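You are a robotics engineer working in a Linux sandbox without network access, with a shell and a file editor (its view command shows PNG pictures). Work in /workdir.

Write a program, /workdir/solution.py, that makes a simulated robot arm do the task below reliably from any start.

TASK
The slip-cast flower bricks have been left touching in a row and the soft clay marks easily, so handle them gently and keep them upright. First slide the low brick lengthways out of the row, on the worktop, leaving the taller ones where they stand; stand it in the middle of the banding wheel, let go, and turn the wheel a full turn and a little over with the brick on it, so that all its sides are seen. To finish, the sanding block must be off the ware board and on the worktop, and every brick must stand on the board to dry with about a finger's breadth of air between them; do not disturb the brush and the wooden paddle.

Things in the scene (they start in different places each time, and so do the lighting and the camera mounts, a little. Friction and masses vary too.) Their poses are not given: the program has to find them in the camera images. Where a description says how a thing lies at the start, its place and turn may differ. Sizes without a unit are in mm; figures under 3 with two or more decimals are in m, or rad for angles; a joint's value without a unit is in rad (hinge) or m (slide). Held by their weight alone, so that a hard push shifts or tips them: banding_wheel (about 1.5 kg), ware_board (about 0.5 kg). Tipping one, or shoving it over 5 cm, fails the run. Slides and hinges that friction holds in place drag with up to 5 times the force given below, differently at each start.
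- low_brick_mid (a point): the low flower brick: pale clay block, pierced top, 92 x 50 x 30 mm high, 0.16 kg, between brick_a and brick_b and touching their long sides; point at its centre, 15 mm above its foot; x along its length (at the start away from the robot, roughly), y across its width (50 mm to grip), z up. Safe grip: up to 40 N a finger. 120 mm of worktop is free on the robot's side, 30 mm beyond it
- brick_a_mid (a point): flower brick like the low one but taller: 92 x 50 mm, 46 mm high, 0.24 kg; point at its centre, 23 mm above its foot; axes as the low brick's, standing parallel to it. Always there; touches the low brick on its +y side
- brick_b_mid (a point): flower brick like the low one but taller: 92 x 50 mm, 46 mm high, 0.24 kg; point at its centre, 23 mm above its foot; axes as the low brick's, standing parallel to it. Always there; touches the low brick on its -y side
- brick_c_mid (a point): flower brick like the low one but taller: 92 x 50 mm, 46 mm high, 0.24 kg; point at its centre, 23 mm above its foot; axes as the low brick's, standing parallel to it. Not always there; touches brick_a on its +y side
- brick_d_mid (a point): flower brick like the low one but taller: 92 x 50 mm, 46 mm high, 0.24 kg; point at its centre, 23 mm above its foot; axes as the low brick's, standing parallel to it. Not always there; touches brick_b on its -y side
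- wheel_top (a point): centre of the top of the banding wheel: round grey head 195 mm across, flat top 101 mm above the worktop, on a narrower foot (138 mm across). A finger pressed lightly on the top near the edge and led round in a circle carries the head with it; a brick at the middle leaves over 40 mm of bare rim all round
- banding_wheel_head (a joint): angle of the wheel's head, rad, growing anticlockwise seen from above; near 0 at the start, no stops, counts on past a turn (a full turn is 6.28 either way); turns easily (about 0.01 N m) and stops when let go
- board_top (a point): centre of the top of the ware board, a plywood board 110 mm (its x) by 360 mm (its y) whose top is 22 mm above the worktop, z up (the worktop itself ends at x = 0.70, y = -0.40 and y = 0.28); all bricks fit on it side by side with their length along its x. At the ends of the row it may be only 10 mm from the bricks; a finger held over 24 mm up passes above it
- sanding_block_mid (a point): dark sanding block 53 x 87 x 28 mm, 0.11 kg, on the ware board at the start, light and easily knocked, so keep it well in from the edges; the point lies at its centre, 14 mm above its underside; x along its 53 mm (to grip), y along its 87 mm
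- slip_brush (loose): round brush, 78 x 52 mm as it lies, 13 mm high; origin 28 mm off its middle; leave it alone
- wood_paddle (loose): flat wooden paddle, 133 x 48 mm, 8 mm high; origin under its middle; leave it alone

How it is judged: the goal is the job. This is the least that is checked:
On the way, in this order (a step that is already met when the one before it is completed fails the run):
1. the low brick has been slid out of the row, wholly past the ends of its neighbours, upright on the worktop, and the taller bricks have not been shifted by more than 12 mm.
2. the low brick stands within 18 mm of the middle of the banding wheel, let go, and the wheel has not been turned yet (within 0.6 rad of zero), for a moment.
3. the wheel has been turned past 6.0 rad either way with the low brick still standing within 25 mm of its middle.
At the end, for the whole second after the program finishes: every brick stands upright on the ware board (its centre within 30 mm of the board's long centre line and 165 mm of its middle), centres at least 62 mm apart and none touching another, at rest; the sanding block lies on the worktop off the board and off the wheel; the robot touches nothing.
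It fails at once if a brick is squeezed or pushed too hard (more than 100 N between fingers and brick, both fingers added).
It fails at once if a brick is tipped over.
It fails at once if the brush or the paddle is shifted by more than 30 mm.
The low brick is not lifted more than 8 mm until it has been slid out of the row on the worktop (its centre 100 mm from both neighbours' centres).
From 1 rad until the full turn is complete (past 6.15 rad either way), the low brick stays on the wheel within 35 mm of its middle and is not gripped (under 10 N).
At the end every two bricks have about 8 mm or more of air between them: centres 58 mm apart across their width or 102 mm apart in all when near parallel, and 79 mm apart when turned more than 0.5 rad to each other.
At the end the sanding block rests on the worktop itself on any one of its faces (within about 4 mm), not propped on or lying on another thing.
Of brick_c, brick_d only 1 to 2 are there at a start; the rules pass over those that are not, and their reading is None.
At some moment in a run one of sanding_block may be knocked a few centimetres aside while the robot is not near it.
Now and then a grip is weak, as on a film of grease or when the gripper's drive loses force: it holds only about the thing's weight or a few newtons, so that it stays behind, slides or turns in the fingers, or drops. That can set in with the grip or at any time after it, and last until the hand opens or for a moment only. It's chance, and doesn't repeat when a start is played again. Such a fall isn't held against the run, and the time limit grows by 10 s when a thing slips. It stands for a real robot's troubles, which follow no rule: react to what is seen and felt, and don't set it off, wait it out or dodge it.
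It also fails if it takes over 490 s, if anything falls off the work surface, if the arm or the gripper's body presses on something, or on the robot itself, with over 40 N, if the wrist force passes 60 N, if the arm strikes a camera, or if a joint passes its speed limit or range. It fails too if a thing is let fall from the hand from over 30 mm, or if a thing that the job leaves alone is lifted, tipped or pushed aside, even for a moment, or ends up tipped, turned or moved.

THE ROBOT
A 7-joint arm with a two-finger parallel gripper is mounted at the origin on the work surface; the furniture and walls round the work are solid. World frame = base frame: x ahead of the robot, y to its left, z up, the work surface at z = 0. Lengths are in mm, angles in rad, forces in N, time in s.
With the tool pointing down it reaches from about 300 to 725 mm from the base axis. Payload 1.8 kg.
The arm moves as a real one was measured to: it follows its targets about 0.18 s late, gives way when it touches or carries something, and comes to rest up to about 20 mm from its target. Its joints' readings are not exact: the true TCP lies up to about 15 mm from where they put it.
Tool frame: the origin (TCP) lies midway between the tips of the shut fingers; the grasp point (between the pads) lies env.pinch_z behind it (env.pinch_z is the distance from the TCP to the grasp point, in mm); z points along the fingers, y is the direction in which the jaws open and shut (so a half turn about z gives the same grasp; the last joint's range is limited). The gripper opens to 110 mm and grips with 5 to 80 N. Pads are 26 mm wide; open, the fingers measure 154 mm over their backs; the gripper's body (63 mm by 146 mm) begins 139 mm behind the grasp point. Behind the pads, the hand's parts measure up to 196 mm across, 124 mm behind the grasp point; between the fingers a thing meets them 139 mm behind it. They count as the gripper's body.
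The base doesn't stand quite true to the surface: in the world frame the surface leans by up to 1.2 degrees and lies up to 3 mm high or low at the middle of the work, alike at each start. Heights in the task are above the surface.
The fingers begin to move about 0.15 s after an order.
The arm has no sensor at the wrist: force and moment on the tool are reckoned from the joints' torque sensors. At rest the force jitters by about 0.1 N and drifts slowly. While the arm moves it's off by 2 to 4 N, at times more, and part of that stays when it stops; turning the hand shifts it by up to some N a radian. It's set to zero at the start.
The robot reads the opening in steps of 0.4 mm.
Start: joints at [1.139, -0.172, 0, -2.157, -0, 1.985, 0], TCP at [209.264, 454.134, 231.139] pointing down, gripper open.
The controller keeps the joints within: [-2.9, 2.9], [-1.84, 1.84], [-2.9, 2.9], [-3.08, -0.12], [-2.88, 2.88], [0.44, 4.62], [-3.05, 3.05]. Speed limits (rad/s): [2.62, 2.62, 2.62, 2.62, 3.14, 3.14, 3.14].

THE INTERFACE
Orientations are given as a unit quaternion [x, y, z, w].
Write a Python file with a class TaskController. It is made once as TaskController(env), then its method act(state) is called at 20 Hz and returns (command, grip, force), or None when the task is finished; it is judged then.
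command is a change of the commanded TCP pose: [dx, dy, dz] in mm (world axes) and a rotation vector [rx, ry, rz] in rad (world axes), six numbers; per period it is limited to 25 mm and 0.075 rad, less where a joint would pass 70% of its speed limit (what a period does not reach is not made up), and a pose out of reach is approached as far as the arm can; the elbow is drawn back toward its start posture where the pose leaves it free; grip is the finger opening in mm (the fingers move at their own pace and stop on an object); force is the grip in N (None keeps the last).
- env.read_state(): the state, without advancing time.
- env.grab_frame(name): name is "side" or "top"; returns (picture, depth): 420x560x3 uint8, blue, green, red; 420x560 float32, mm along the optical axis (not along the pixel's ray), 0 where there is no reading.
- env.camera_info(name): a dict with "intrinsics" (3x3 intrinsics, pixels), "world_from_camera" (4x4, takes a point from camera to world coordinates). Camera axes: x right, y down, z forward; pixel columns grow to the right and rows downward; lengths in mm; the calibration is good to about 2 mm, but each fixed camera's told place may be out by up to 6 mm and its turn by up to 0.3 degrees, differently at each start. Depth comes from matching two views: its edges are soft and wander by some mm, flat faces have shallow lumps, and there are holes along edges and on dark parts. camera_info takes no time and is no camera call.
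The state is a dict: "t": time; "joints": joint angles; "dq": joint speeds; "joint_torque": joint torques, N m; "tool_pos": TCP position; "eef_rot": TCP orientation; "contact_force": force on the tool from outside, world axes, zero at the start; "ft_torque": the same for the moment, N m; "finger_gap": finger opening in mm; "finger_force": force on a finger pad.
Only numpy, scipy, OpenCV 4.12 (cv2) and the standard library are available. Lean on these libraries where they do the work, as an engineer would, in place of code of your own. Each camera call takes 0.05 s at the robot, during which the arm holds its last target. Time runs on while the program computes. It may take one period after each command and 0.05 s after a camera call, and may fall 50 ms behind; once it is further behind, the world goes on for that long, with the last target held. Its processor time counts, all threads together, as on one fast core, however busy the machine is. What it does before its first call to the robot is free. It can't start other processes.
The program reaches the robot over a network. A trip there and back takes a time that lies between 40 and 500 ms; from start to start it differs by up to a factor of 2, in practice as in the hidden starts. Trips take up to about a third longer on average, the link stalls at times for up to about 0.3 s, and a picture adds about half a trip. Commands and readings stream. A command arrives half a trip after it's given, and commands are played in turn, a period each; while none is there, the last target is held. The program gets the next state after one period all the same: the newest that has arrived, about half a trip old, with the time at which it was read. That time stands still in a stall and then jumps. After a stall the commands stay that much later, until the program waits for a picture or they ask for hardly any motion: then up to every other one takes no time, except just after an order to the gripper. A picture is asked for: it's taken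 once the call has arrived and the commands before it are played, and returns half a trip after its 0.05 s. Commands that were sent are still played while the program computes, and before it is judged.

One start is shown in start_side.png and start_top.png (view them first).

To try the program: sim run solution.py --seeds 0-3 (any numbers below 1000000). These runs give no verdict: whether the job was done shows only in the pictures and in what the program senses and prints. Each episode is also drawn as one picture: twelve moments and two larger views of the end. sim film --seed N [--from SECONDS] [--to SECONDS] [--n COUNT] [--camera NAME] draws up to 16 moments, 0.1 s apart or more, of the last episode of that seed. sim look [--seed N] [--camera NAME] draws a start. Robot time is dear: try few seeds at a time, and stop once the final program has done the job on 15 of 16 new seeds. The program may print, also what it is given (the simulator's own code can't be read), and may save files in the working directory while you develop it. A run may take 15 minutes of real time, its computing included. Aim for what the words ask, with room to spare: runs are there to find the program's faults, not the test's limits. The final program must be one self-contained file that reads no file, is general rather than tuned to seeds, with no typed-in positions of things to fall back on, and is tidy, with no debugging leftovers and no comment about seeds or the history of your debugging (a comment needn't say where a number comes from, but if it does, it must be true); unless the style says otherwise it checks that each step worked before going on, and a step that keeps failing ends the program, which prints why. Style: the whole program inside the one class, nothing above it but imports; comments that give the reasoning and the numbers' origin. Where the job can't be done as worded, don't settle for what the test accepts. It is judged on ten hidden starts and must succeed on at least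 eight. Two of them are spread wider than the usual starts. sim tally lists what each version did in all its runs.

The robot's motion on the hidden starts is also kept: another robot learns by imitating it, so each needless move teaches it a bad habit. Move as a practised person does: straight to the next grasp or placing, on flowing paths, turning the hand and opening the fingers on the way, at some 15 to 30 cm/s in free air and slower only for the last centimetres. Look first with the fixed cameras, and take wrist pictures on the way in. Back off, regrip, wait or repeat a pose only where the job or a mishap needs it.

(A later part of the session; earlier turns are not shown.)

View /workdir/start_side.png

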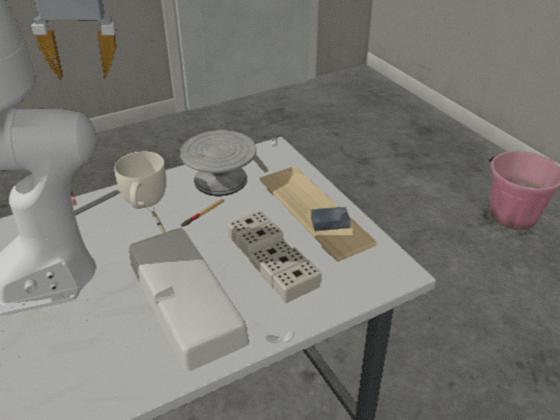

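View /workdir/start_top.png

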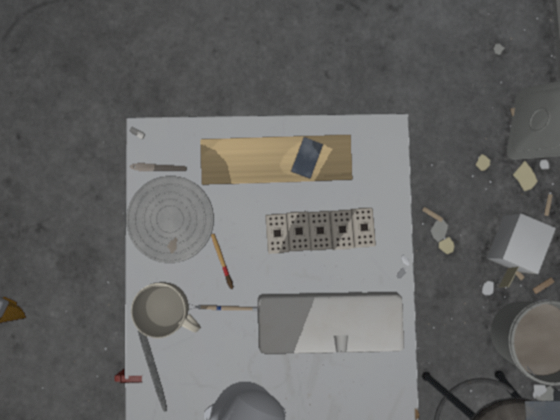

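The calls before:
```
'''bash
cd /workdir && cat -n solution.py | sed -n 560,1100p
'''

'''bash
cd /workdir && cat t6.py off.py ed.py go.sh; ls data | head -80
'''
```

```text
   560	        velocity = self.history[-1][0] - self.history[-2][0]
   561	        for share in (0.7, 0.4, 0.15):
   562	            yield from self._step(self.pos + share * velocity)
   563	        yield from self._wait((self.lag + 4) * self.DT)
   564	
   565	    # ------------------------------------------------------------------ the arm
   566	
   567	    def _start_arm(self):
   568	        state = self.state
   569	        self.sent_pos, self.sent_rot = state["tool_pos"].copy(), Rotation.from_quat(state["eef_rot"])
   570	        self.pos, self.normal = self._tcp(), self.level[:3, :3] @ [0, 0, 1.0]
   571	        self.angle = np.arctan2(*self.sent_rot.apply([0, 1, 0])[1::-1])
   572	        # Half way round from the wheel to the start pose the arm hides nothing from above.
   573	        self.aside = np.r_[450 * self._unit(self._unit(self.pos[:2]) + self._unit(self.wheel)), 220]
   574	        self.joints, self.heading = state["joints"].copy(), np.zeros(7)
   575	        self.lead, self.trim, self.error = np.zeros(6), np.zeros(3), np.zeros(3)
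   576	        self.history = [(self.sent_pos, np.zeros(3))] * 40
   577	        self.delay, self.lag = 12.0, 12     # periods from a command to its reading; learnt on the move
   578	        self.watchful, self.pushing = True, 0
   579	
   580	    def _step(self, pos, servo=False):
   581	        """One period: aim at `pos`, with feedback on x and y if `servo`, and keep watch."""
   582	        self.pos = np.array(pos, float)
   583	        want = np.linalg.solve(self.level, np.r_[self.pos - self._offset(self.pos), 1])[:3]
   584	        jaw = np.r_[self._dir(self.angle), 0]
   585	        jaw = self._unit(jaw - self.normal * (jaw @ self.normal))
   586	        rot = Rotation.from_matrix(self.level[:3, :3].T @ np.c_[np.cross(self.normal, jaw), jaw, -self.normal])
   587	
   588	        self._update_trim(servo)
   589	        lead = self._friction_lead(want, rot)
   590	        acceleration = (want - 2 * self.history[-1][0] + self.history[-2][0]) / self.DT ** 2
   591	        lead[:3] += self.INERTIA * np.clip(acceleration, -900, 900)
   592	        self.lead += 0.6 * (lead - self.lead)
   593	        self.history.append((want, self.trim.copy()))
   594	        move = want + self.lead[:3] + self.trim - self.sent_pos
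   595	        turn = (Rotation.from_rotvec(self.lead[3:]) * rot * self.sent_rot.inv()).as_rotvec()
   596	        # Keep within a period's limits, and make up the rest later, as the controller would not.
   597	        move *= min(1, 22 / max(np.linalg.norm(move), 1e-9))
   598	        turn *= min(1, 0.07 / max(np.linalg.norm(turn), 1e-9))
   599	        self.sent_pos, self.sent_rot = self.sent_pos + move, Rotation.from_rotvec(turn) * self.sent_rot
   600	        yield np.r_[move, turn], self.grip, self.GRIP_FORCE
   601	
   602	        # 18 N is well above the reading's noise and well below the limits on force.
   603	        self.pushing = self.pushing + 1 if np.linalg.norm(self.state["contact_force"]) > 18 else 0
   604	        if self.watchful and self.pushing > 2:
   605	            raise self.Mishap("the hand has run into something")
   606	        if self.watchful and self.held is not None and len(self.history) > self.hold.since + self.lag:
   607	            # Gripped things read up to 5 mm under their size.
   608	            if self.state["finger_gap"] < self.held.size[self.hold.across] - 10:
   609	                raise self.Mishap("the thing has slipped out of the fingers")
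   610	
   611	    def _update_trim(self, servo):
   612	        """Feedback across the link's delay: compare the reading with the plan it answers."""
   613	        tcp = self.state["tool_pos"]
   614	        recent = np.array([h[0] for h in self.history[:-31:-1]])
   615	        speeds = np.linalg.norm(np.diff(recent, axis=0), axis=1) / self.DT
   616	        nearest = min(int(np.linalg.norm(recent - tcp, axis=1).argmin()), 28)
   617	        if speeds[nearest] > 130:
   618	            self.delay += 0.25 * (nearest + 1 - self.delay)
   619	            self.lag = int(np.clip(round(self.delay), 3, 26))
   620	        planned, trim_then = self.history[-self.lag]
   621	        self.error = planned - tcp
   622	        if speeds[:self.lag + 2].max() > 130:
   623	            self.trim *= 0.85       # what friction did on the last move says nothing of this one
   624	        elif servo:
   625	            # Corrections that are still on their way are not made twice.
   626	            self.trim[:2] = np.clip(self.trim + 0.2 * (self.error - (self.trim - trim_then)), -15, 15)[:2]
   627	
   628	    def _friction_lead(self, pos, rot):
   629	        """How far the target must lead the pose to overcome the joints' friction and sag."""
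   630	        frame, origins, axes = np.eye(4), [], []
   631	        for (a, d, alpha), q in zip(self.LINKS, self.joints):
   632	            ca, sa, c, s = np.cos(alpha), np.sin(alpha), np.cos(q), np.sin(q)
   633	            frame = frame @ [[c, -s, 0, a], [s * ca, c * ca, -sa, -d * sa], [s * sa, c * sa, ca, d * ca], [0, 0, 0, 1]]
   634	            origins.append(frame[:3, 3])
   635	            axes.append(frame[:3, 2])
   636	        tcp = frame[:3, 3] + self.TOOL_LENGTH * frame[:3, 2]
   637	        jacobian = np.vstack([np.cross(axes, tcp - origins).T / 1000, np.transpose(axes)])
   638	        inverse = np.linalg.pinv(jacobian)
   639	        turn = (rot * Rotation.from_matrix(frame[:3, :3]).inv()).as_rotvec()
   640	        change = inverse @ np.r_[(pos - tcp) / 1000, turn]
   641	        elbow = (np.eye(7) - inverse @ jacobian) @ (self.state["joints"] - self.joints)
   642	        self.joints += change + 0.05 * elbow
   643	        self.joint_speed = abs(change).max() / self.DT
   644	        self.heading = np.clip(self.heading + change / 0.004, -1, 1)    # which way each joint last moved
   645	        spring = jacobian.T @ self.TOOL_SPRING @ jacobian + self.JOINT_SPRING
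   646	        weight = 2.0 * (self.held is not None)      # N, about a brick's
   647	        lead = jacobian @ np.linalg.solve(spring, self.FRICTION * self.heading + self.BIAS + weight * jacobian[2])
   648	        return lead * [1000, 1000, 1000, 1, 1, 1]
   649	
   650	    def _tcp(self):
   651	        """Where the TCP truly is, in the bench frame."""
   652	        told = (self.level @ np.r_[self.state["tool_pos"], 1])[:3]
   653	        return told + self._offset(told)
   654	
   655	    def _offset(self, pos):
   656	        """True minus reported TCP near `pos`: it varies by a few mm over the bench."""
   657	        if not self.sightings:
   658	            return np.zeros(3)
   659	        places, offsets = map(np.array, zip(*self.sightings))
   660	        return np.average(offsets, axis=0, weights=1 / (np.sum((places - pos) ** 2, axis=1) + 150.0 ** 2) ** 2)
   661	
   662	    def _jaw_angle(self, angle):
   663	        """Of the two equal grasps, the one that keeps the last joint well inside its range."""
   664	        return (angle + 2.5) % np.pi - 2.5
   665	
   666	    # ------------------------------------------------------------------ seeing
   667	
   668	    def _insist(self, look):
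   669	        """Depth is noisy and things can be caught moving, so a look gets three tries."""
   670	        for _ in range(2):
   671	            with contextlib.suppress(self.Failure):
   672	                return look()
   673	        return look()
   674	
   675	    def _picture(self, name):
   676	        colour, depth = self.env.grab_frame(name)
   677	        self.state = self.env.read_state()
   678	        self.history += self.history[-1:] * 30      # the arm has caught up with its commands meanwhile
   679	        camera = self.cameras[name]
   680	        # A median over 3 pixels fills single holes and halves the pixel noise.
   681	        depth = cv2.medianBlur(depth, 3)
   682	        points = (camera.rays * depth[..., None]) @ camera.pose[:3, :3].T + camera.pose[:3, 3]
   683	        points[depth == 0] = np.nan
   684	        colour = colour.astype(np.float32)
   685	        # On a log scale a shadow is only a step or a strip. Holes are the dark spots that
   686	        # closing fills in every direction (11 pixels span a brick's square one); the cap keeps
   687	        # the darkest from outweighing the rest.
   688	        tone = np.log(colour.mean(axis=2) + 10)
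   689	        lines = np.ones((1, 11)), np.ones((11, 1)), np.eye(11), np.eye(11)[::-1]
   690	        filled = np.min([cv2.morphologyEx(tone, cv2.MORPH_CLOSE, line.astype(np.uint8)) for line in lines], axis=0)
   691	        holes = np.minimum(filled - tone, 0.35)
   692	        return SimpleNamespace(camera=camera, colour=colour, points=points, tone=tone, holes=holes)
   693	
   694	    def _level_camera(self, name):
   695	        """First picture of a camera: fit the worktop's plane and make that z = 0."""
   696	        info = self.env.camera_info(name)
   697	        v, u = np.mgrid[:420, :560]
   698	        rays = np.dstack([u, v, np.ones_like(u)]) @ np.linalg.inv(info["intrinsics"]).T
   699	        camera = SimpleNamespace(lens=np.array(info["intrinsics"]), pose=np.array(info["world_from_camera"]), rays=rays)
   700	        self.cameras[name] = camera
   701	        view = self._picture(name)
   702	        points = view.points[self._over_bench(view.points) & (abs(view.points[..., 2]) < 25)][::3]
   703	        design, keep = np.c_[points[:, :2], np.ones(len(points))], np.ones(len(points), bool)
   704	        for tolerance in (12, 9, 7, 6, 6, 6):
   705	            plane = np.linalg.lstsq(design[keep], points[keep, 2], rcond=None)[0]
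   706	            keep = abs(design @ plane - points[:, 2]) < tolerance
   707	        level = np.eye(4)
   708	        level[:3, :3] = Rotation.from_rotvec([-plane[1], plane[0], 0]).as_matrix()
   709	        level[2, 3] = -plane[2]
   710	        camera.pose = level @ camera.pose
   711	        view.points = view.points @ level[:3, :3].T + level[:3, 3]
   712	        return view, level
   713	
   714	    def _first_look(self):
   715	        self.cameras = {}
   716	        top, level_top = self._level_camera("top")
   717	        side, level_side = self._level_camera("side")
   718	        # Each camera is a little askew; their mean is the better guess at the base's lean.
   719	        self.level = (level_top + level_side) / 2
   720	        bare = self._over_bench(top.points) & (abs(top.points[..., 2]) < 5)
   721	        self.bench_colour = np.median(top.colour[bare], axis=0)
   722	
   723	        self.wheel = self._find_wheel(top)
   724	        self.board = self._find_board(top)
   725	        self.block = self._find_block(top)
   726	        self.bricks = self._find_bricks(top)
   727	        if self.block is None or len(self.bricks) < 4:
   728	            raise self.Failure("the sanding block or some of the bricks are not seen")
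   729	        low = self.bricks[0]
   730	        low.yaw += np.mean([self._half_turn(b.yaw - low.yaw) for b in self.bricks])
   731	        self.row = self._thing(low.top, low.yaw, self.BRICK, self.LOW)
   732	        self._tie_side_camera(side)
   733	        self._map_fixed_things(top)
   734	
   735	    def _tie_side_camera(self, side):
   736	        """Shift the side camera so that it sees the tall bricks where the top camera does."""
   737	        shift = np.zeros(2)
   738	        for step, count in ((2.5, 10), (0.5, 4)):
   739	            trials = shift + self._grid(step, count)
   740	            score = np.mean([self._pattern_score(side, b, np.c_[b.top[:2] + trials, np.full(len(trials), b.yaw)])
   741	                             for b in self.bricks[1:]], axis=0)
   742	            shift = trials[score.argmax()]
   743	        if score.max() < 0.4:
   744	            raise self.Failure("the side camera does not see the row of bricks")
   745	        pose = side.camera.pose
   746	        pose[:2, 3] -= shift
   747	        # Then swing it about the row until it also sees the wheel in the right direction.
   748	        view = self._unit(self.wheel - pose[:2, 3])
   749	        miss = (self._centre_of_rings(side, self.wheel) - self.wheel) @ [-view[1], view[0]]
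   750	        swing = Rotation.from_rotvec([0, 0, -miss / max((self.wheel - self.row.top[:2]) @ view, 200)])
   751	        pose[:3, :3] = swing.as_matrix() @ pose[:3, :3]
   752	        pose[:3, 3] = self.row.top + swing.apply(pose[:3, 3] - self.row.top)
   753	
   754	    def _map_fixed_things(self, top):
   755	        """Height map of all that stays put."""
   756	        seen = np.isfinite(top.points[..., 2])
   757	        cells = np.round((top.points[seen][:, :2] - self.MAP_ORIGIN) / self.CELL).astype(int)
   758	        inside = np.all((cells >= 0) & (cells < self.MAP_SHAPE), axis=1)
   759	        heights = np.zeros(self.MAP_SHAPE, np.float32)
   760	        np.maximum.at(heights, tuple(cells[inside].T), top.points[seen][inside, 2].astype(np.float32))
   761	        heights = cv2.medianBlur(cv2.morphologyEx(heights, cv2.MORPH_CLOSE, np.ones((3, 3))), 5)
   762	        heights[heights < 12] = 0       # lumps in the depth reach some 8 mm
   763	        xy = self._cell_centres()
   764	        heights[xy[..., 1] > self.LEFT_EDGE + 30] = 0       # that is the hand at its start
   765	        # Flat tools are lost in those lumps, but show by their colour.
   766	        warmth = self._sample(self._warmth(top), top.camera, np.dstack([xy, np.zeros(self.MAP_SHAPE)]))
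   767	        tools = cv2.medianBlur((abs(warmth) > 0.06).astype(np.uint8), 3) > 0
   768	        heights[tools] = np.maximum(heights[tools], self.TOOL_HEIGHT)
   769	        # Things of known shape are rubbed out, soft edges and all, and drawn sharp instead.
   770	        for thing in self.bricks + [self.block, self.board]:
   771	            self._draw(heights, thing, 0, grow=14)
   772	        rim = np.linalg.norm(xy - self.wheel, axis=-1) - self.WHEEL_RADIUS
   773	        heights[(rim < 25) & (heights > self.TOOL_HEIGHT)] = 0
   774	        self._draw(heights, self.board, self.BOARD_TOP)
   775	        heights[rim < 2] = self.WHEEL_TOP
   776	        self.fixed = heights
   777	
   778	    def _survey(self):
   779	        """With the arm aside, find the block and all bricks afresh."""
   780	        top = self._picture("top")
   781	        block, bricks = self._find_block(top), self._find_bricks(top)
   782	        if block is None or len(bricks) != len(self.bricks):
   783	            raise self.Failure("the sanding block is not seen, or a brick is not seen standing")
   784	        self.block, self.bricks = block, bricks
   785	
   786	    def _check_from_above(self):
   787	        """Update the things that the arm does not hide; tells whether that was all of them."""
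   788	        top = self._picture("top")
   789	        block = self._find_block(top)
   790	        self.block = block or self.block
   791	        return all([self._find_again(top, brick) for brick in self.bricks]) and block is not None
< truncated lines 233-310 >
...869	            if self._fit_pattern(top, brick, 3.0, np.pi / 2) < 0.45:
   870	                continue
   871	            self._seat(top, brick)
   872	            if self._fit_pattern(top, brick, 3.0, 0.08) > 0.62 and all(
   873	                    np.linalg.norm(b.top - brick.top) > 30 for b in bricks):
   874	                bricks.append(brick)
   875	        # There is one low brick: the one that stands least high above what is under it.
   876	        bricks.sort(key=lambda b: b.seen_height)
   877	        for low in bricks[:1]:
   878	            low.height = self.LOW
   879	            self._seat(top, low)
   880	            self._fit_pattern(top, low, 3.0, 0.08)
   881	        return bricks
   882	
   883	    def _top_plane(self, view, thing):
   884	        """Slopes along x and y, and height at the middle, of a thing's top face in the depth picture."""
   885	        points = view.points[np.all(abs(view.points[..., :2] - thing.top[:2]) < 45, axis=-1)]
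   886	        points = points[np.all(abs(self._local(thing, points[:, :2])) < np.array(thing.size) / 2 - 9, axis=1)
   887	                        & (abs(points[:, 2] - thing.top[2]) < 35)]
   888	        if len(points) < 30:
   889	            return np.array([0, 0, np.inf])
   890	        return np.linalg.lstsq(np.c_[points[:, :2] - thing.top[:2], np.ones(len(points))], points[:, 2], rcond=None)[0]
   891	
   892	    def _seat(self, top, thing):
   893	        """Work out what a thing stands on and if it leans; heights that are known beat the depth's."""
   894	        plane = self._top_plane(top, thing)
   895	        z = plane[2] if np.isfinite(plane[2]) else thing.top[2]
   896	        slope = abs(self._local(thing, thing.top[:2] + plane[:2]))
   897	        on_board = np.all(abs(self._local(self.board, thing.top[:2])) < np.array(self.BOARD) / 2)
   898	        on_wheel = np.linalg.norm(thing.top[:2] - self.wheel) < self.WHEEL_RADIUS and z > self.WHEEL_TOP
   899	        support = self.WHEEL_TOP if on_wheel else self.BOARD_TOP * on_board
   900	        # The depth's lumps alone can look like a slope, so it takes some more evidence: the
   901	        # thing is too high for what is under it, or it lies over the board's edge.
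   902	        propped = z > support + thing.height + 6 or (not on_board and self._air(thing, self.board) < 0)
   903	        leans = propped and not on_wheel and (slope[0] > 0.15 or slope[1] > 0.25)
   904	        thing.normal = self._unit(np.r_[-plane[:2] * leans, 1])
   905	        thing.seen_height = z - support - leans * (slope @ thing.size) / 2 * thing.normal[2]
   906	        thing.top[2] = z if leans or abs(support + thing.height - z) > 9 else support + thing.height
   907	
   908	    def _pattern_score(self, view, brick, poses):
   909	        """Correlation with the hole pattern for trial poses (x, y, yaw) in the brick's top plane."""
   910	        along = np.c_[self._dir(poses[:, 2]).T, np.zeros(len(poses))]
   911	        along[:, 2] = -along @ brick.normal / brick.normal[2]
   912	        along /= np.linalg.norm(along, axis=1, keepdims=True)
   913	        axes = np.stack([along, np.cross(brick.normal, along)], axis=1).astype(np.float32)
   914	        centres = np.c_[poses[:, :2], np.full(len(poses), brick.top[2])].astype(np.float32)
   915	        tones = self._sample(view.holes, view.camera, centres[:, None] + self.pattern_xy @ axes)
   916	        tones -= tones.mean(axis=1, keepdims=True)
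   917	        return tones @ self.pattern / (np.linalg.norm(tones, axis=1) + 1e-6)
   918	
   919	    def _fit_pattern(self, view, brick, reach, swing):
   920	        """Move a brick's pose to the best match within `reach` mm and `swing` rad; gives the score."""
   921	        shifts = np.linspace(-reach, reach, 2 * int(np.ceil(reach / 3)) + 1)
   922	        turns = np.linspace(-swing, swing, 2 * int(np.ceil(swing / 0.12)) + 1)
   923	        trials = np.array(list(itertools.product(shifts, shifts, turns)))
   924	        near = np.array(list(itertools.product((-1, 0, 1), repeat=3))) * [1.5, 1.5, 0.05]
   925	        pose = np.r_[brick.top[:2], brick.yaw]
   926	        for offsets in (trials, near, near / 2, near / 4, near / 8):
   927	            score = self._pattern_score(view, brick, pose + offsets)
   928	            pose = pose + offsets[score.argmax()]
   929	        brick.top[:2], brick.yaw = pose[:2], self._half_turn(pose[2])
   930	        return score.max()
   931	
   932	    def _see_brick_on_wheel(self, low):
   933	        """From the side, with the hand on the rim: update the brick's pose; gives its distance from the middle."""
   934	        side = self._picture("side")
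   935	        self._sight_hand(side)
   936	        if self._fit_pattern(side, low, 15.0, np.pi / 2) < 0.48:     # half in shadow it still scores 0.6
   937	            raise self.Mishap("the low brick is not seen on the wheel")
   938	        return np.linalg.norm(low.top[:2] - self.wheel)
   939	
   940	    def _sight_hand(self, side):
   941	        """Measure where the hand truly is: across the view from the orange fingers' outline,
   942	        along it from the depth of the gripper's flat body (the fingers are too thin for depth)."""
   943	        camera, tcp = side.camera, self._tcp()
   944	        axes = self.level[:3, :3] @ Rotation.from_quat(self.state["eef_rot"]).as_matrix()
   945	        half, search, zoom = 55, 16, 4      # pixels; 16 cover the arm's and the cameras' errors together
   946	        corner = np.round(self._project(camera, tcp + [0, 0, 45])).astype(int) - half
   947	        outline = np.zeros((2 * half * zoom, 2 * half * zoom), np.uint8)
   948	        # The fingers' roots are partly hidden by their grey mounts, and are left out.
   949	        root, root_rows = outline.copy(), self.FINGER[-1] + [[0, 0, 0], [40, 6, 6]]
   950	        for sign, (layer, rows) in itertools.product((-1, 1), ((outline, self.FINGER), (root, root_rows))):
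   951	            corners = [[a * width, sign * (self.state["finger_gap"] / 2 + b * thick), -height]
   952	                       for height, width, thick in rows for a in (-1, 1) for b in (0, 1)]
   953	            pixels = (self._project(camera, tcp + corners @ axes.T) - corner + 0.5) * zoom - 0.5
   954	            cv2.fillConvexPoly(layer, cv2.convexHull(np.round(pixels).astype(np.int32)), 1)
   955	        # Orange counts for a pose inside the outline, and against it in a band just outside.
   956	        band = cv2.dilate(outline, np.ones((25, 25)))
   957	        weights = (2.0 * outline - band) * (1 - cv2.dilate(root, np.ones((17, 17))))
   958	        weights = cv2.resize(weights.astype(np.float32), (2 * half, 2 * half), interpolation=cv2.INTER_AREA)
   959	        blue, _, red = cv2.split(cv2.GaussianBlur(side.colour, (0, 0), 0.6))
   960	        orange = (red - blue) / (red + blue + 1)
   961	        window = cv2.getRectSubPix(orange, (2 * (half + search),) * 2, tuple(corner + half - 0.5))
   962	        # Haze can pale the orange, so it is judged against the strongest here: the fingers' own.
   963	        window = np.clip((window / float(np.percentile(window, 98.5)) - 0.5) / 0.3, 0, 1)
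   964	        match = cv2.matchTemplate(window, weights, cv2.TM_CCORR)
   965	        match = cv2.resize(match, None, fx=8, fy=8, interpolation=cv2.INTER_CUBIC)
   966	        _, best, _, peak = cv2.minMaxLoc(match)
   967	        if best < 0.5 * weights.clip(0).sum():
   968	            return False
   969	        pixels = (np.array(peak) + 0.5) / 8 - 0.5 - search
   970	        ray = tcp + [0, 0, 45] - camera.pose[:3, 3]
   971	        offset = camera.pose[:3, :2] @ pixels * (ray @ camera.pose[:3, 2]) / camera.lens[0, 0]
   972	
   973	        ray = self._unit(ray)
   974	        facing = ray @ axes[:, 0]
   975	        face = -np.sign(facing) * self.BODY_THICKNESS / 2
   976	        along = 0.0
   977	        if abs(facing) > 0.45:      # the body's broad face, some 195 mm above the tips, is turned our way
   978	            x, y, z = ((side.points[np.isfinite(side.points[..., 2])] - tcp - offset) @ axes).T
   979	            for _ in range(2):      # the second round picks the patch with the first one's shift
   980	                dx, dy, dz = along * ray @ axes
   981	                patch = (abs(y - dy) < 50) & (abs(z - dz + 195) < 22) & (abs(x - dx - face) < 28)
   982	                if patch.sum() < 100:
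   983	                    return False
   984	                along = (np.median(x[patch]) - face) / facing
   985	        elif not self.sightings:
   986	            return False
   987	        self._recalibrate(self.sightings + [(tcp, self._offset(tcp) + offset + along * ray)])
   988	        return True
   989	
   990	    def _feel_height(self):
   991	        """With the fingertips on the wheel their height is known, and better than depth gives
   992	        it; slide all sightings most of the way to it along their lines of sight."""
   993	        rise = 0.8 * np.clip(self.WHEEL_TOP - self._tcp()[2], -6, 6)
   994	        eye = self.cameras["side"].pose[:3, 3]
   995	        self._recalibrate([(place, offset + rise * (place - eye) / (place - eye)[2])
   996	                           for place, offset in self.sightings])
   997	
   998	    def _recalibrate(self, sightings):
   999	        before = self._offset(self.pos)
  1000	        self.sightings = sightings
  1001	        self.pos = self.pos + self._offset(self.pos) - before       # the arm itself stays where it is
  1002	
  1003	    # ------------------------------------------------------------------ image and map helpers
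  1004	
  1005	    def _warmth(self, view):
  1006	        """Red against blue, with the worktop as white, so that the light's tint drops out."""
  1007	        blue, _, red = cv2.split(cv2.GaussianBlur(view.colour, (0, 0), 0.7) / self.bench_colour)
  1008	        return (red - blue) / (red + blue + 0.02)
  1009	
  1010	    def _project(self, camera, points):
  1011	        matrix = camera.lens @ camera.pose[:3, :3].T
  1012	        pixels = points @ matrix.T.astype(np.float32) - (matrix @ camera.pose[:3, 3]).astype(np.float32)
  1013	        return pixels[..., :2] / pixels[..., 2:]
  1014	
  1015	    def _sample(self, image, camera, points):
  1016	        return cv2.remap(image, self._project(camera, points).astype(np.float32), None, cv2.INTER_LINEAR)
  1017	
  1018	    def _blobs(self, view, mask, height, count):
  1019	        """The largest patches of a mask, each as points (x, y) in the plane z = height."""
  1020	        total, labels, stats, _ = cv2.connectedComponentsWithStats(mask.astype(np.uint8))
  1021	        if total < 2:
  1022	            raise self.Failure("the top picture does not show the things of this task")
  1023	        pose, blobs = view.camera.pose, []
  1024	        for k in 1 + np.argsort(-stats[1:, cv2.CC_STAT_AREA])[:count]:
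  1025	            rays = view.camera.rays[labels == k] @ pose[:3, :3].T
  1026	            blobs.append((pose[:2, 3] + rays[:, :2] * (height - pose[2, 3]) / rays[:, 2:]).astype(np.float32))
  1027	        return blobs
  1028	
  1029	    def _rectangle(self, points):
  1030	        """Centre, length, width and direction of the length."""
  1031	        centre, (a, b), degrees = cv2.minAreaRect(points)
  1032	        return np.array(centre), max(a, b), min(a, b), self._half_turn(np.radians(degrees) + (a < b) * np.pi / 2)
  1033	
  1034	    def _over_bench(self, points, spare=0):
  1035	        x, y = points[..., 0], points[..., 1]
  1036	        return (x > 150) & (x < self.FAR_EDGE + spare) & (y > self.RIGHT_EDGE - spare) & (y < self.LEFT_EDGE + spare)
  1037	
  1038	    def _cell_centres(self):
  1039	        return self.MAP_ORIGIN + self.CELL * np.moveaxis(np.indices(self.MAP_SHAPE), 0, -1)
  1040	
  1041	    def _lookup(self, layer, xy):
  1042	        cells = np.clip(np.round((xy - self.MAP_ORIGIN) / self.CELL).astype(int), 0, np.array(self.MAP_SHAPE) - 1)
  1043	        return layer[cells[..., 0], cells[..., 1]]
  1044	
  1045	    def _draw(self, layer, thing, value, grow=0):
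  1046	        cells = (self._corners(thing, grow) - self.MAP_ORIGIN) / self.CELL
  1047	        cv2.fillConvexPoly(layer, np.round(cells[:, ::-1]).astype(np.int32), float(value))
  1048	
  1049	    def _height_map(self, without):
  1050	        """Heights of everything but one thing."""
  1051	        layer = np.zeros_like(self.fixed)
  1052	        for thing in sorted(self.bricks + [self.block], key=lambda t: t.top[2]):
  1053	            if thing is not without:
  1054	                self._draw(layer, thing, thing.top[2] + 46 * np.linalg.norm(thing.normal[:2]))
  1055	        return np.maximum(layer, self.fixed)
  1056	
  1057	    def _highest(self, heights, centre, angle, size):
  1058	        """The greatest height under a rectangle."""
  1059	        a, b = (np.linspace(-s / 2, s / 2, int(s / 4) + 2) for s in size)
  1060	        grid = a[:, None, None] * self._dir(angle) + b[:, None] * self._dir(angle + np.pi / 2)
  1061	        return self._lookup(heights, centre + grid).max()
  1062	
  1063	    # ------------------------------------------------------------------ geometry
  1064	
  1065	    def _thing(self, top, yaw, size, height):
  1066	        """A box, given by the middle of its top face and the direction of its first side."""
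  1067	        return SimpleNamespace(top=np.array(top, float), yaw=yaw, size=size, height=height,
  1068	                               normal=np.array([0, 0, 1.0]))
  1069	
  1070	    def _local(self, thing, xy):
  1071	        return (xy - thing.top[:2]) @ np.c_[self._dir(thing.yaw), self._dir(thing.yaw + np.pi / 2)]
  1072	
  1073	    def _corners(self, thing, grow=0):
  1074	        signs = np.array([[1, 1], [1, -1], [-1, -1], [-1, 1]])
  1075	        axes = np.array([self._dir(thing.yaw), self._dir(thing.yaw + np.pi / 2)])
  1076	        return thing.top[:2] + (signs * (np.array(thing.size) / 2 + grow)) @ axes
  1077	
  1078	    def _air(self, one, other):
  1079	        """The gap between two footprints along their best separating axis; negative if they overlap."""
  1080	        gaps = []
  1081	        for a, b in ((one, other), (other, one)):
  1082	            corners = self._local(a, self._corners(b))
  1083	            gaps.append(np.max(np.maximum(corners.min(axis=0), -corners.max(axis=0)) - np.array(a.size) / 2))
  1084	        return max(gaps)
  1085	
  1086	    @staticmethod
  1087	    def _grid(step, count):
  1088	        return step * np.array(list(itertools.product(range(-count, count + 1), repeat=2)))
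  1089	
  1090	    @staticmethod
  1091	    def _dir(angle):
  1092	        return np.array([np.cos(angle), np.sin(angle)])
  1093	
  1094	    @staticmethod
  1095	    def _unit(vector):
  1096	        return vector / np.linalg.norm(vector)
  1097	
  1098	    @staticmethod
  1099	    def _half_turn(angle):
  1100	        return (angle + np.pi / 2) % np.pi - np.pi / 2
```

```text
from off import *
ims=[]
for f in sorted(glob.glob('data/r_3*.pkl')):
  d=pickle.load(open(f,'rb'));P=d['pics'];e,c=mk({p[0]:p[1] for p in P[:2]},d['info'],P[0][2]);o=[]
  for p in P[2:]:
    if p[0]=='side' and (85<p[2]['tool_pos'][2]<135):
      e.fr={'side':p[1]};v=c._picture('side');b=c._thing(np.r_[c.wheel,131],0,c.BRICK,30);s=c._fit_pattern(v,b,15,np.pi/2);o.append('%.2f/%.2f'%(s,b.yaw))
      if s<.62 and p[2]['finger_gap']<5:
        u=c._project(v.camera,b.top).astype(int);ims.append(cv2.resize(np.vstack([p[1][0][u[1]-25:u[1]+25,u[0]-35:u[0]+35],np.dstack([v.holes*700]*3).astype('u1')[u[1]-25:u[1]+25,u[0]-35:u[0]+35]]),None,fx=4,fy=4))
    if p[0]=='top':
      e.fr={'top':p[1]};v=c._picture('top');B=c._find_bricks(v);o.append('T%d:%.2f'%(len(B),min([c._pattern_score(v,b,np.r_[b.top[:2],b.yaw][None])[0] for b in B]+[1])))
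  print(f[7:12],len(c.bricks),*o)
cv2.imwrite('m.png',np.hstack(ims[:7]))
from lib import *
import time,sys
from solution import TaskController as TC
np.set_printoptions(suppress=True,precision=1,linewidth=170)
class Env:
    def __init__(s,info): s.info=info
    def grab_frame(s,n): return s.fr[n]
    def camera_info(s,n): return s.info[n]
    def read_state(s): return s.st
def mk(fr,info,st):
    e=Env(info);e.fr=fr;e.st=st;c=TC(e);c.state=st;c._first_look();c._start_arm();return e,c
if __name__=='__main__':
  ims=[]
  for d in load():
    for k in (0,1):
        t=time.process_time();e,c=mk({n:d[n][k] for n in('top','side')},{n:d[n+'_info'] for n in('top','side')},d['st']);t=time.process_time()-t
        w=c._dir(c.row.yaw)
        print('%.2f'%t,'wheel',c.wheel,'board',c.board.top,round(c.board.yaw,3),'block',c.block.top,round(c.block.yaw,2),'low',c.row.top,round(c.row.yaw,3),np.array([b.seen_height for b in c.bricks]),'room',c._room(-w),c._room(w),c._free_spot(),c.cameras['side'].pose[:2,3])
    h=cv2.applyColorMap((c._height_map(None)*2).clip(0,255).astype('u1'),cv2.COLORMAP_TURBO);h[c.clutter]=255
    xy,yaw=c._free_spot();m=np.zeros(c.MAP_SHAPE,'u1');c._draw(m,c._thing(np.r_[xy,0],yaw,c.BLOCK,0),1);h[m>0]=(255,0,255);ims.append(h[::-1,::-1])
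  cv2.imwrite('m.png',np.vstack([np.hstack(ims[:4]),np.hstack(ims[4:])]))
  for f in ('38368','38354'):
    d=pickle.load(open(f'data/e1_{f}.pkl','rb'));P=d['pics'];e,c=mk(P[0],d['info'],P[0]['st'])
    g=np.array([l[0]['finger_gap'] for l in d['log']]);print(g[(g>1)&(g<109)])
    for pc in P[1:]:
        e.fr=pc;e.st=pc['st'];c.sightings=[];ok=c._sight_hand(c._picture('side'));print(pc['st']['tool_pos'],ok,c._offset(c.pos),c._tcp(),len(c._find_bricks(c._picture('top'))))
s=open('solution.py').read()
def rep(a,b):
    global s
    assert s.count(a)==1,(s.count(a),a)
    s=s.replace(a,b)
def body(start,end,new):
    global s
    i=s.index(start);j=s.index(end,i);s=s[:i]+new+s[j:]
def save(): open('solution.py','w').write(s)
cat solution.py wrap.txt > dev.py; sim run dev.py --seeds $1
e1_38354.pkl
e1_38368.pkl
p_1799215991964431958.pkl
p_1799215992000354157.pkl
p_1799215992277597562.pkl
p_1799215993284480173.pkl
p_1799216002436474459.pkl
p_1799216002662713435.pkl
p_1799216004703698987.pkl
p_1799216005622010692.pkl
p_1799219437422549812.pkl
q311.pkl
r_35021.pkl
r_35233.pkl
r_35732.pkl
r_35869.pkl
r_35930.pkl
r_35966.pkl
r_36014.pkl
r_36111.pkl
r_36358.pkl
r_36420.pkl
r_36742.pkl
r_36928.pkl
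r_36950.pkl
r_37027.pkl
r_37044.pkl
r_37220.pkl
r_38354.pkl
r_38368.pkl
r_38379.pkl
r_38462.pkl
r_38492.pkl
r_38580.pkl
r_38958.pkl
r_a.pkl
r_b.pkl
r_c.pkl
r_d.pkl
r_e.pkl
r_f.pkl
r_g.pkl
```

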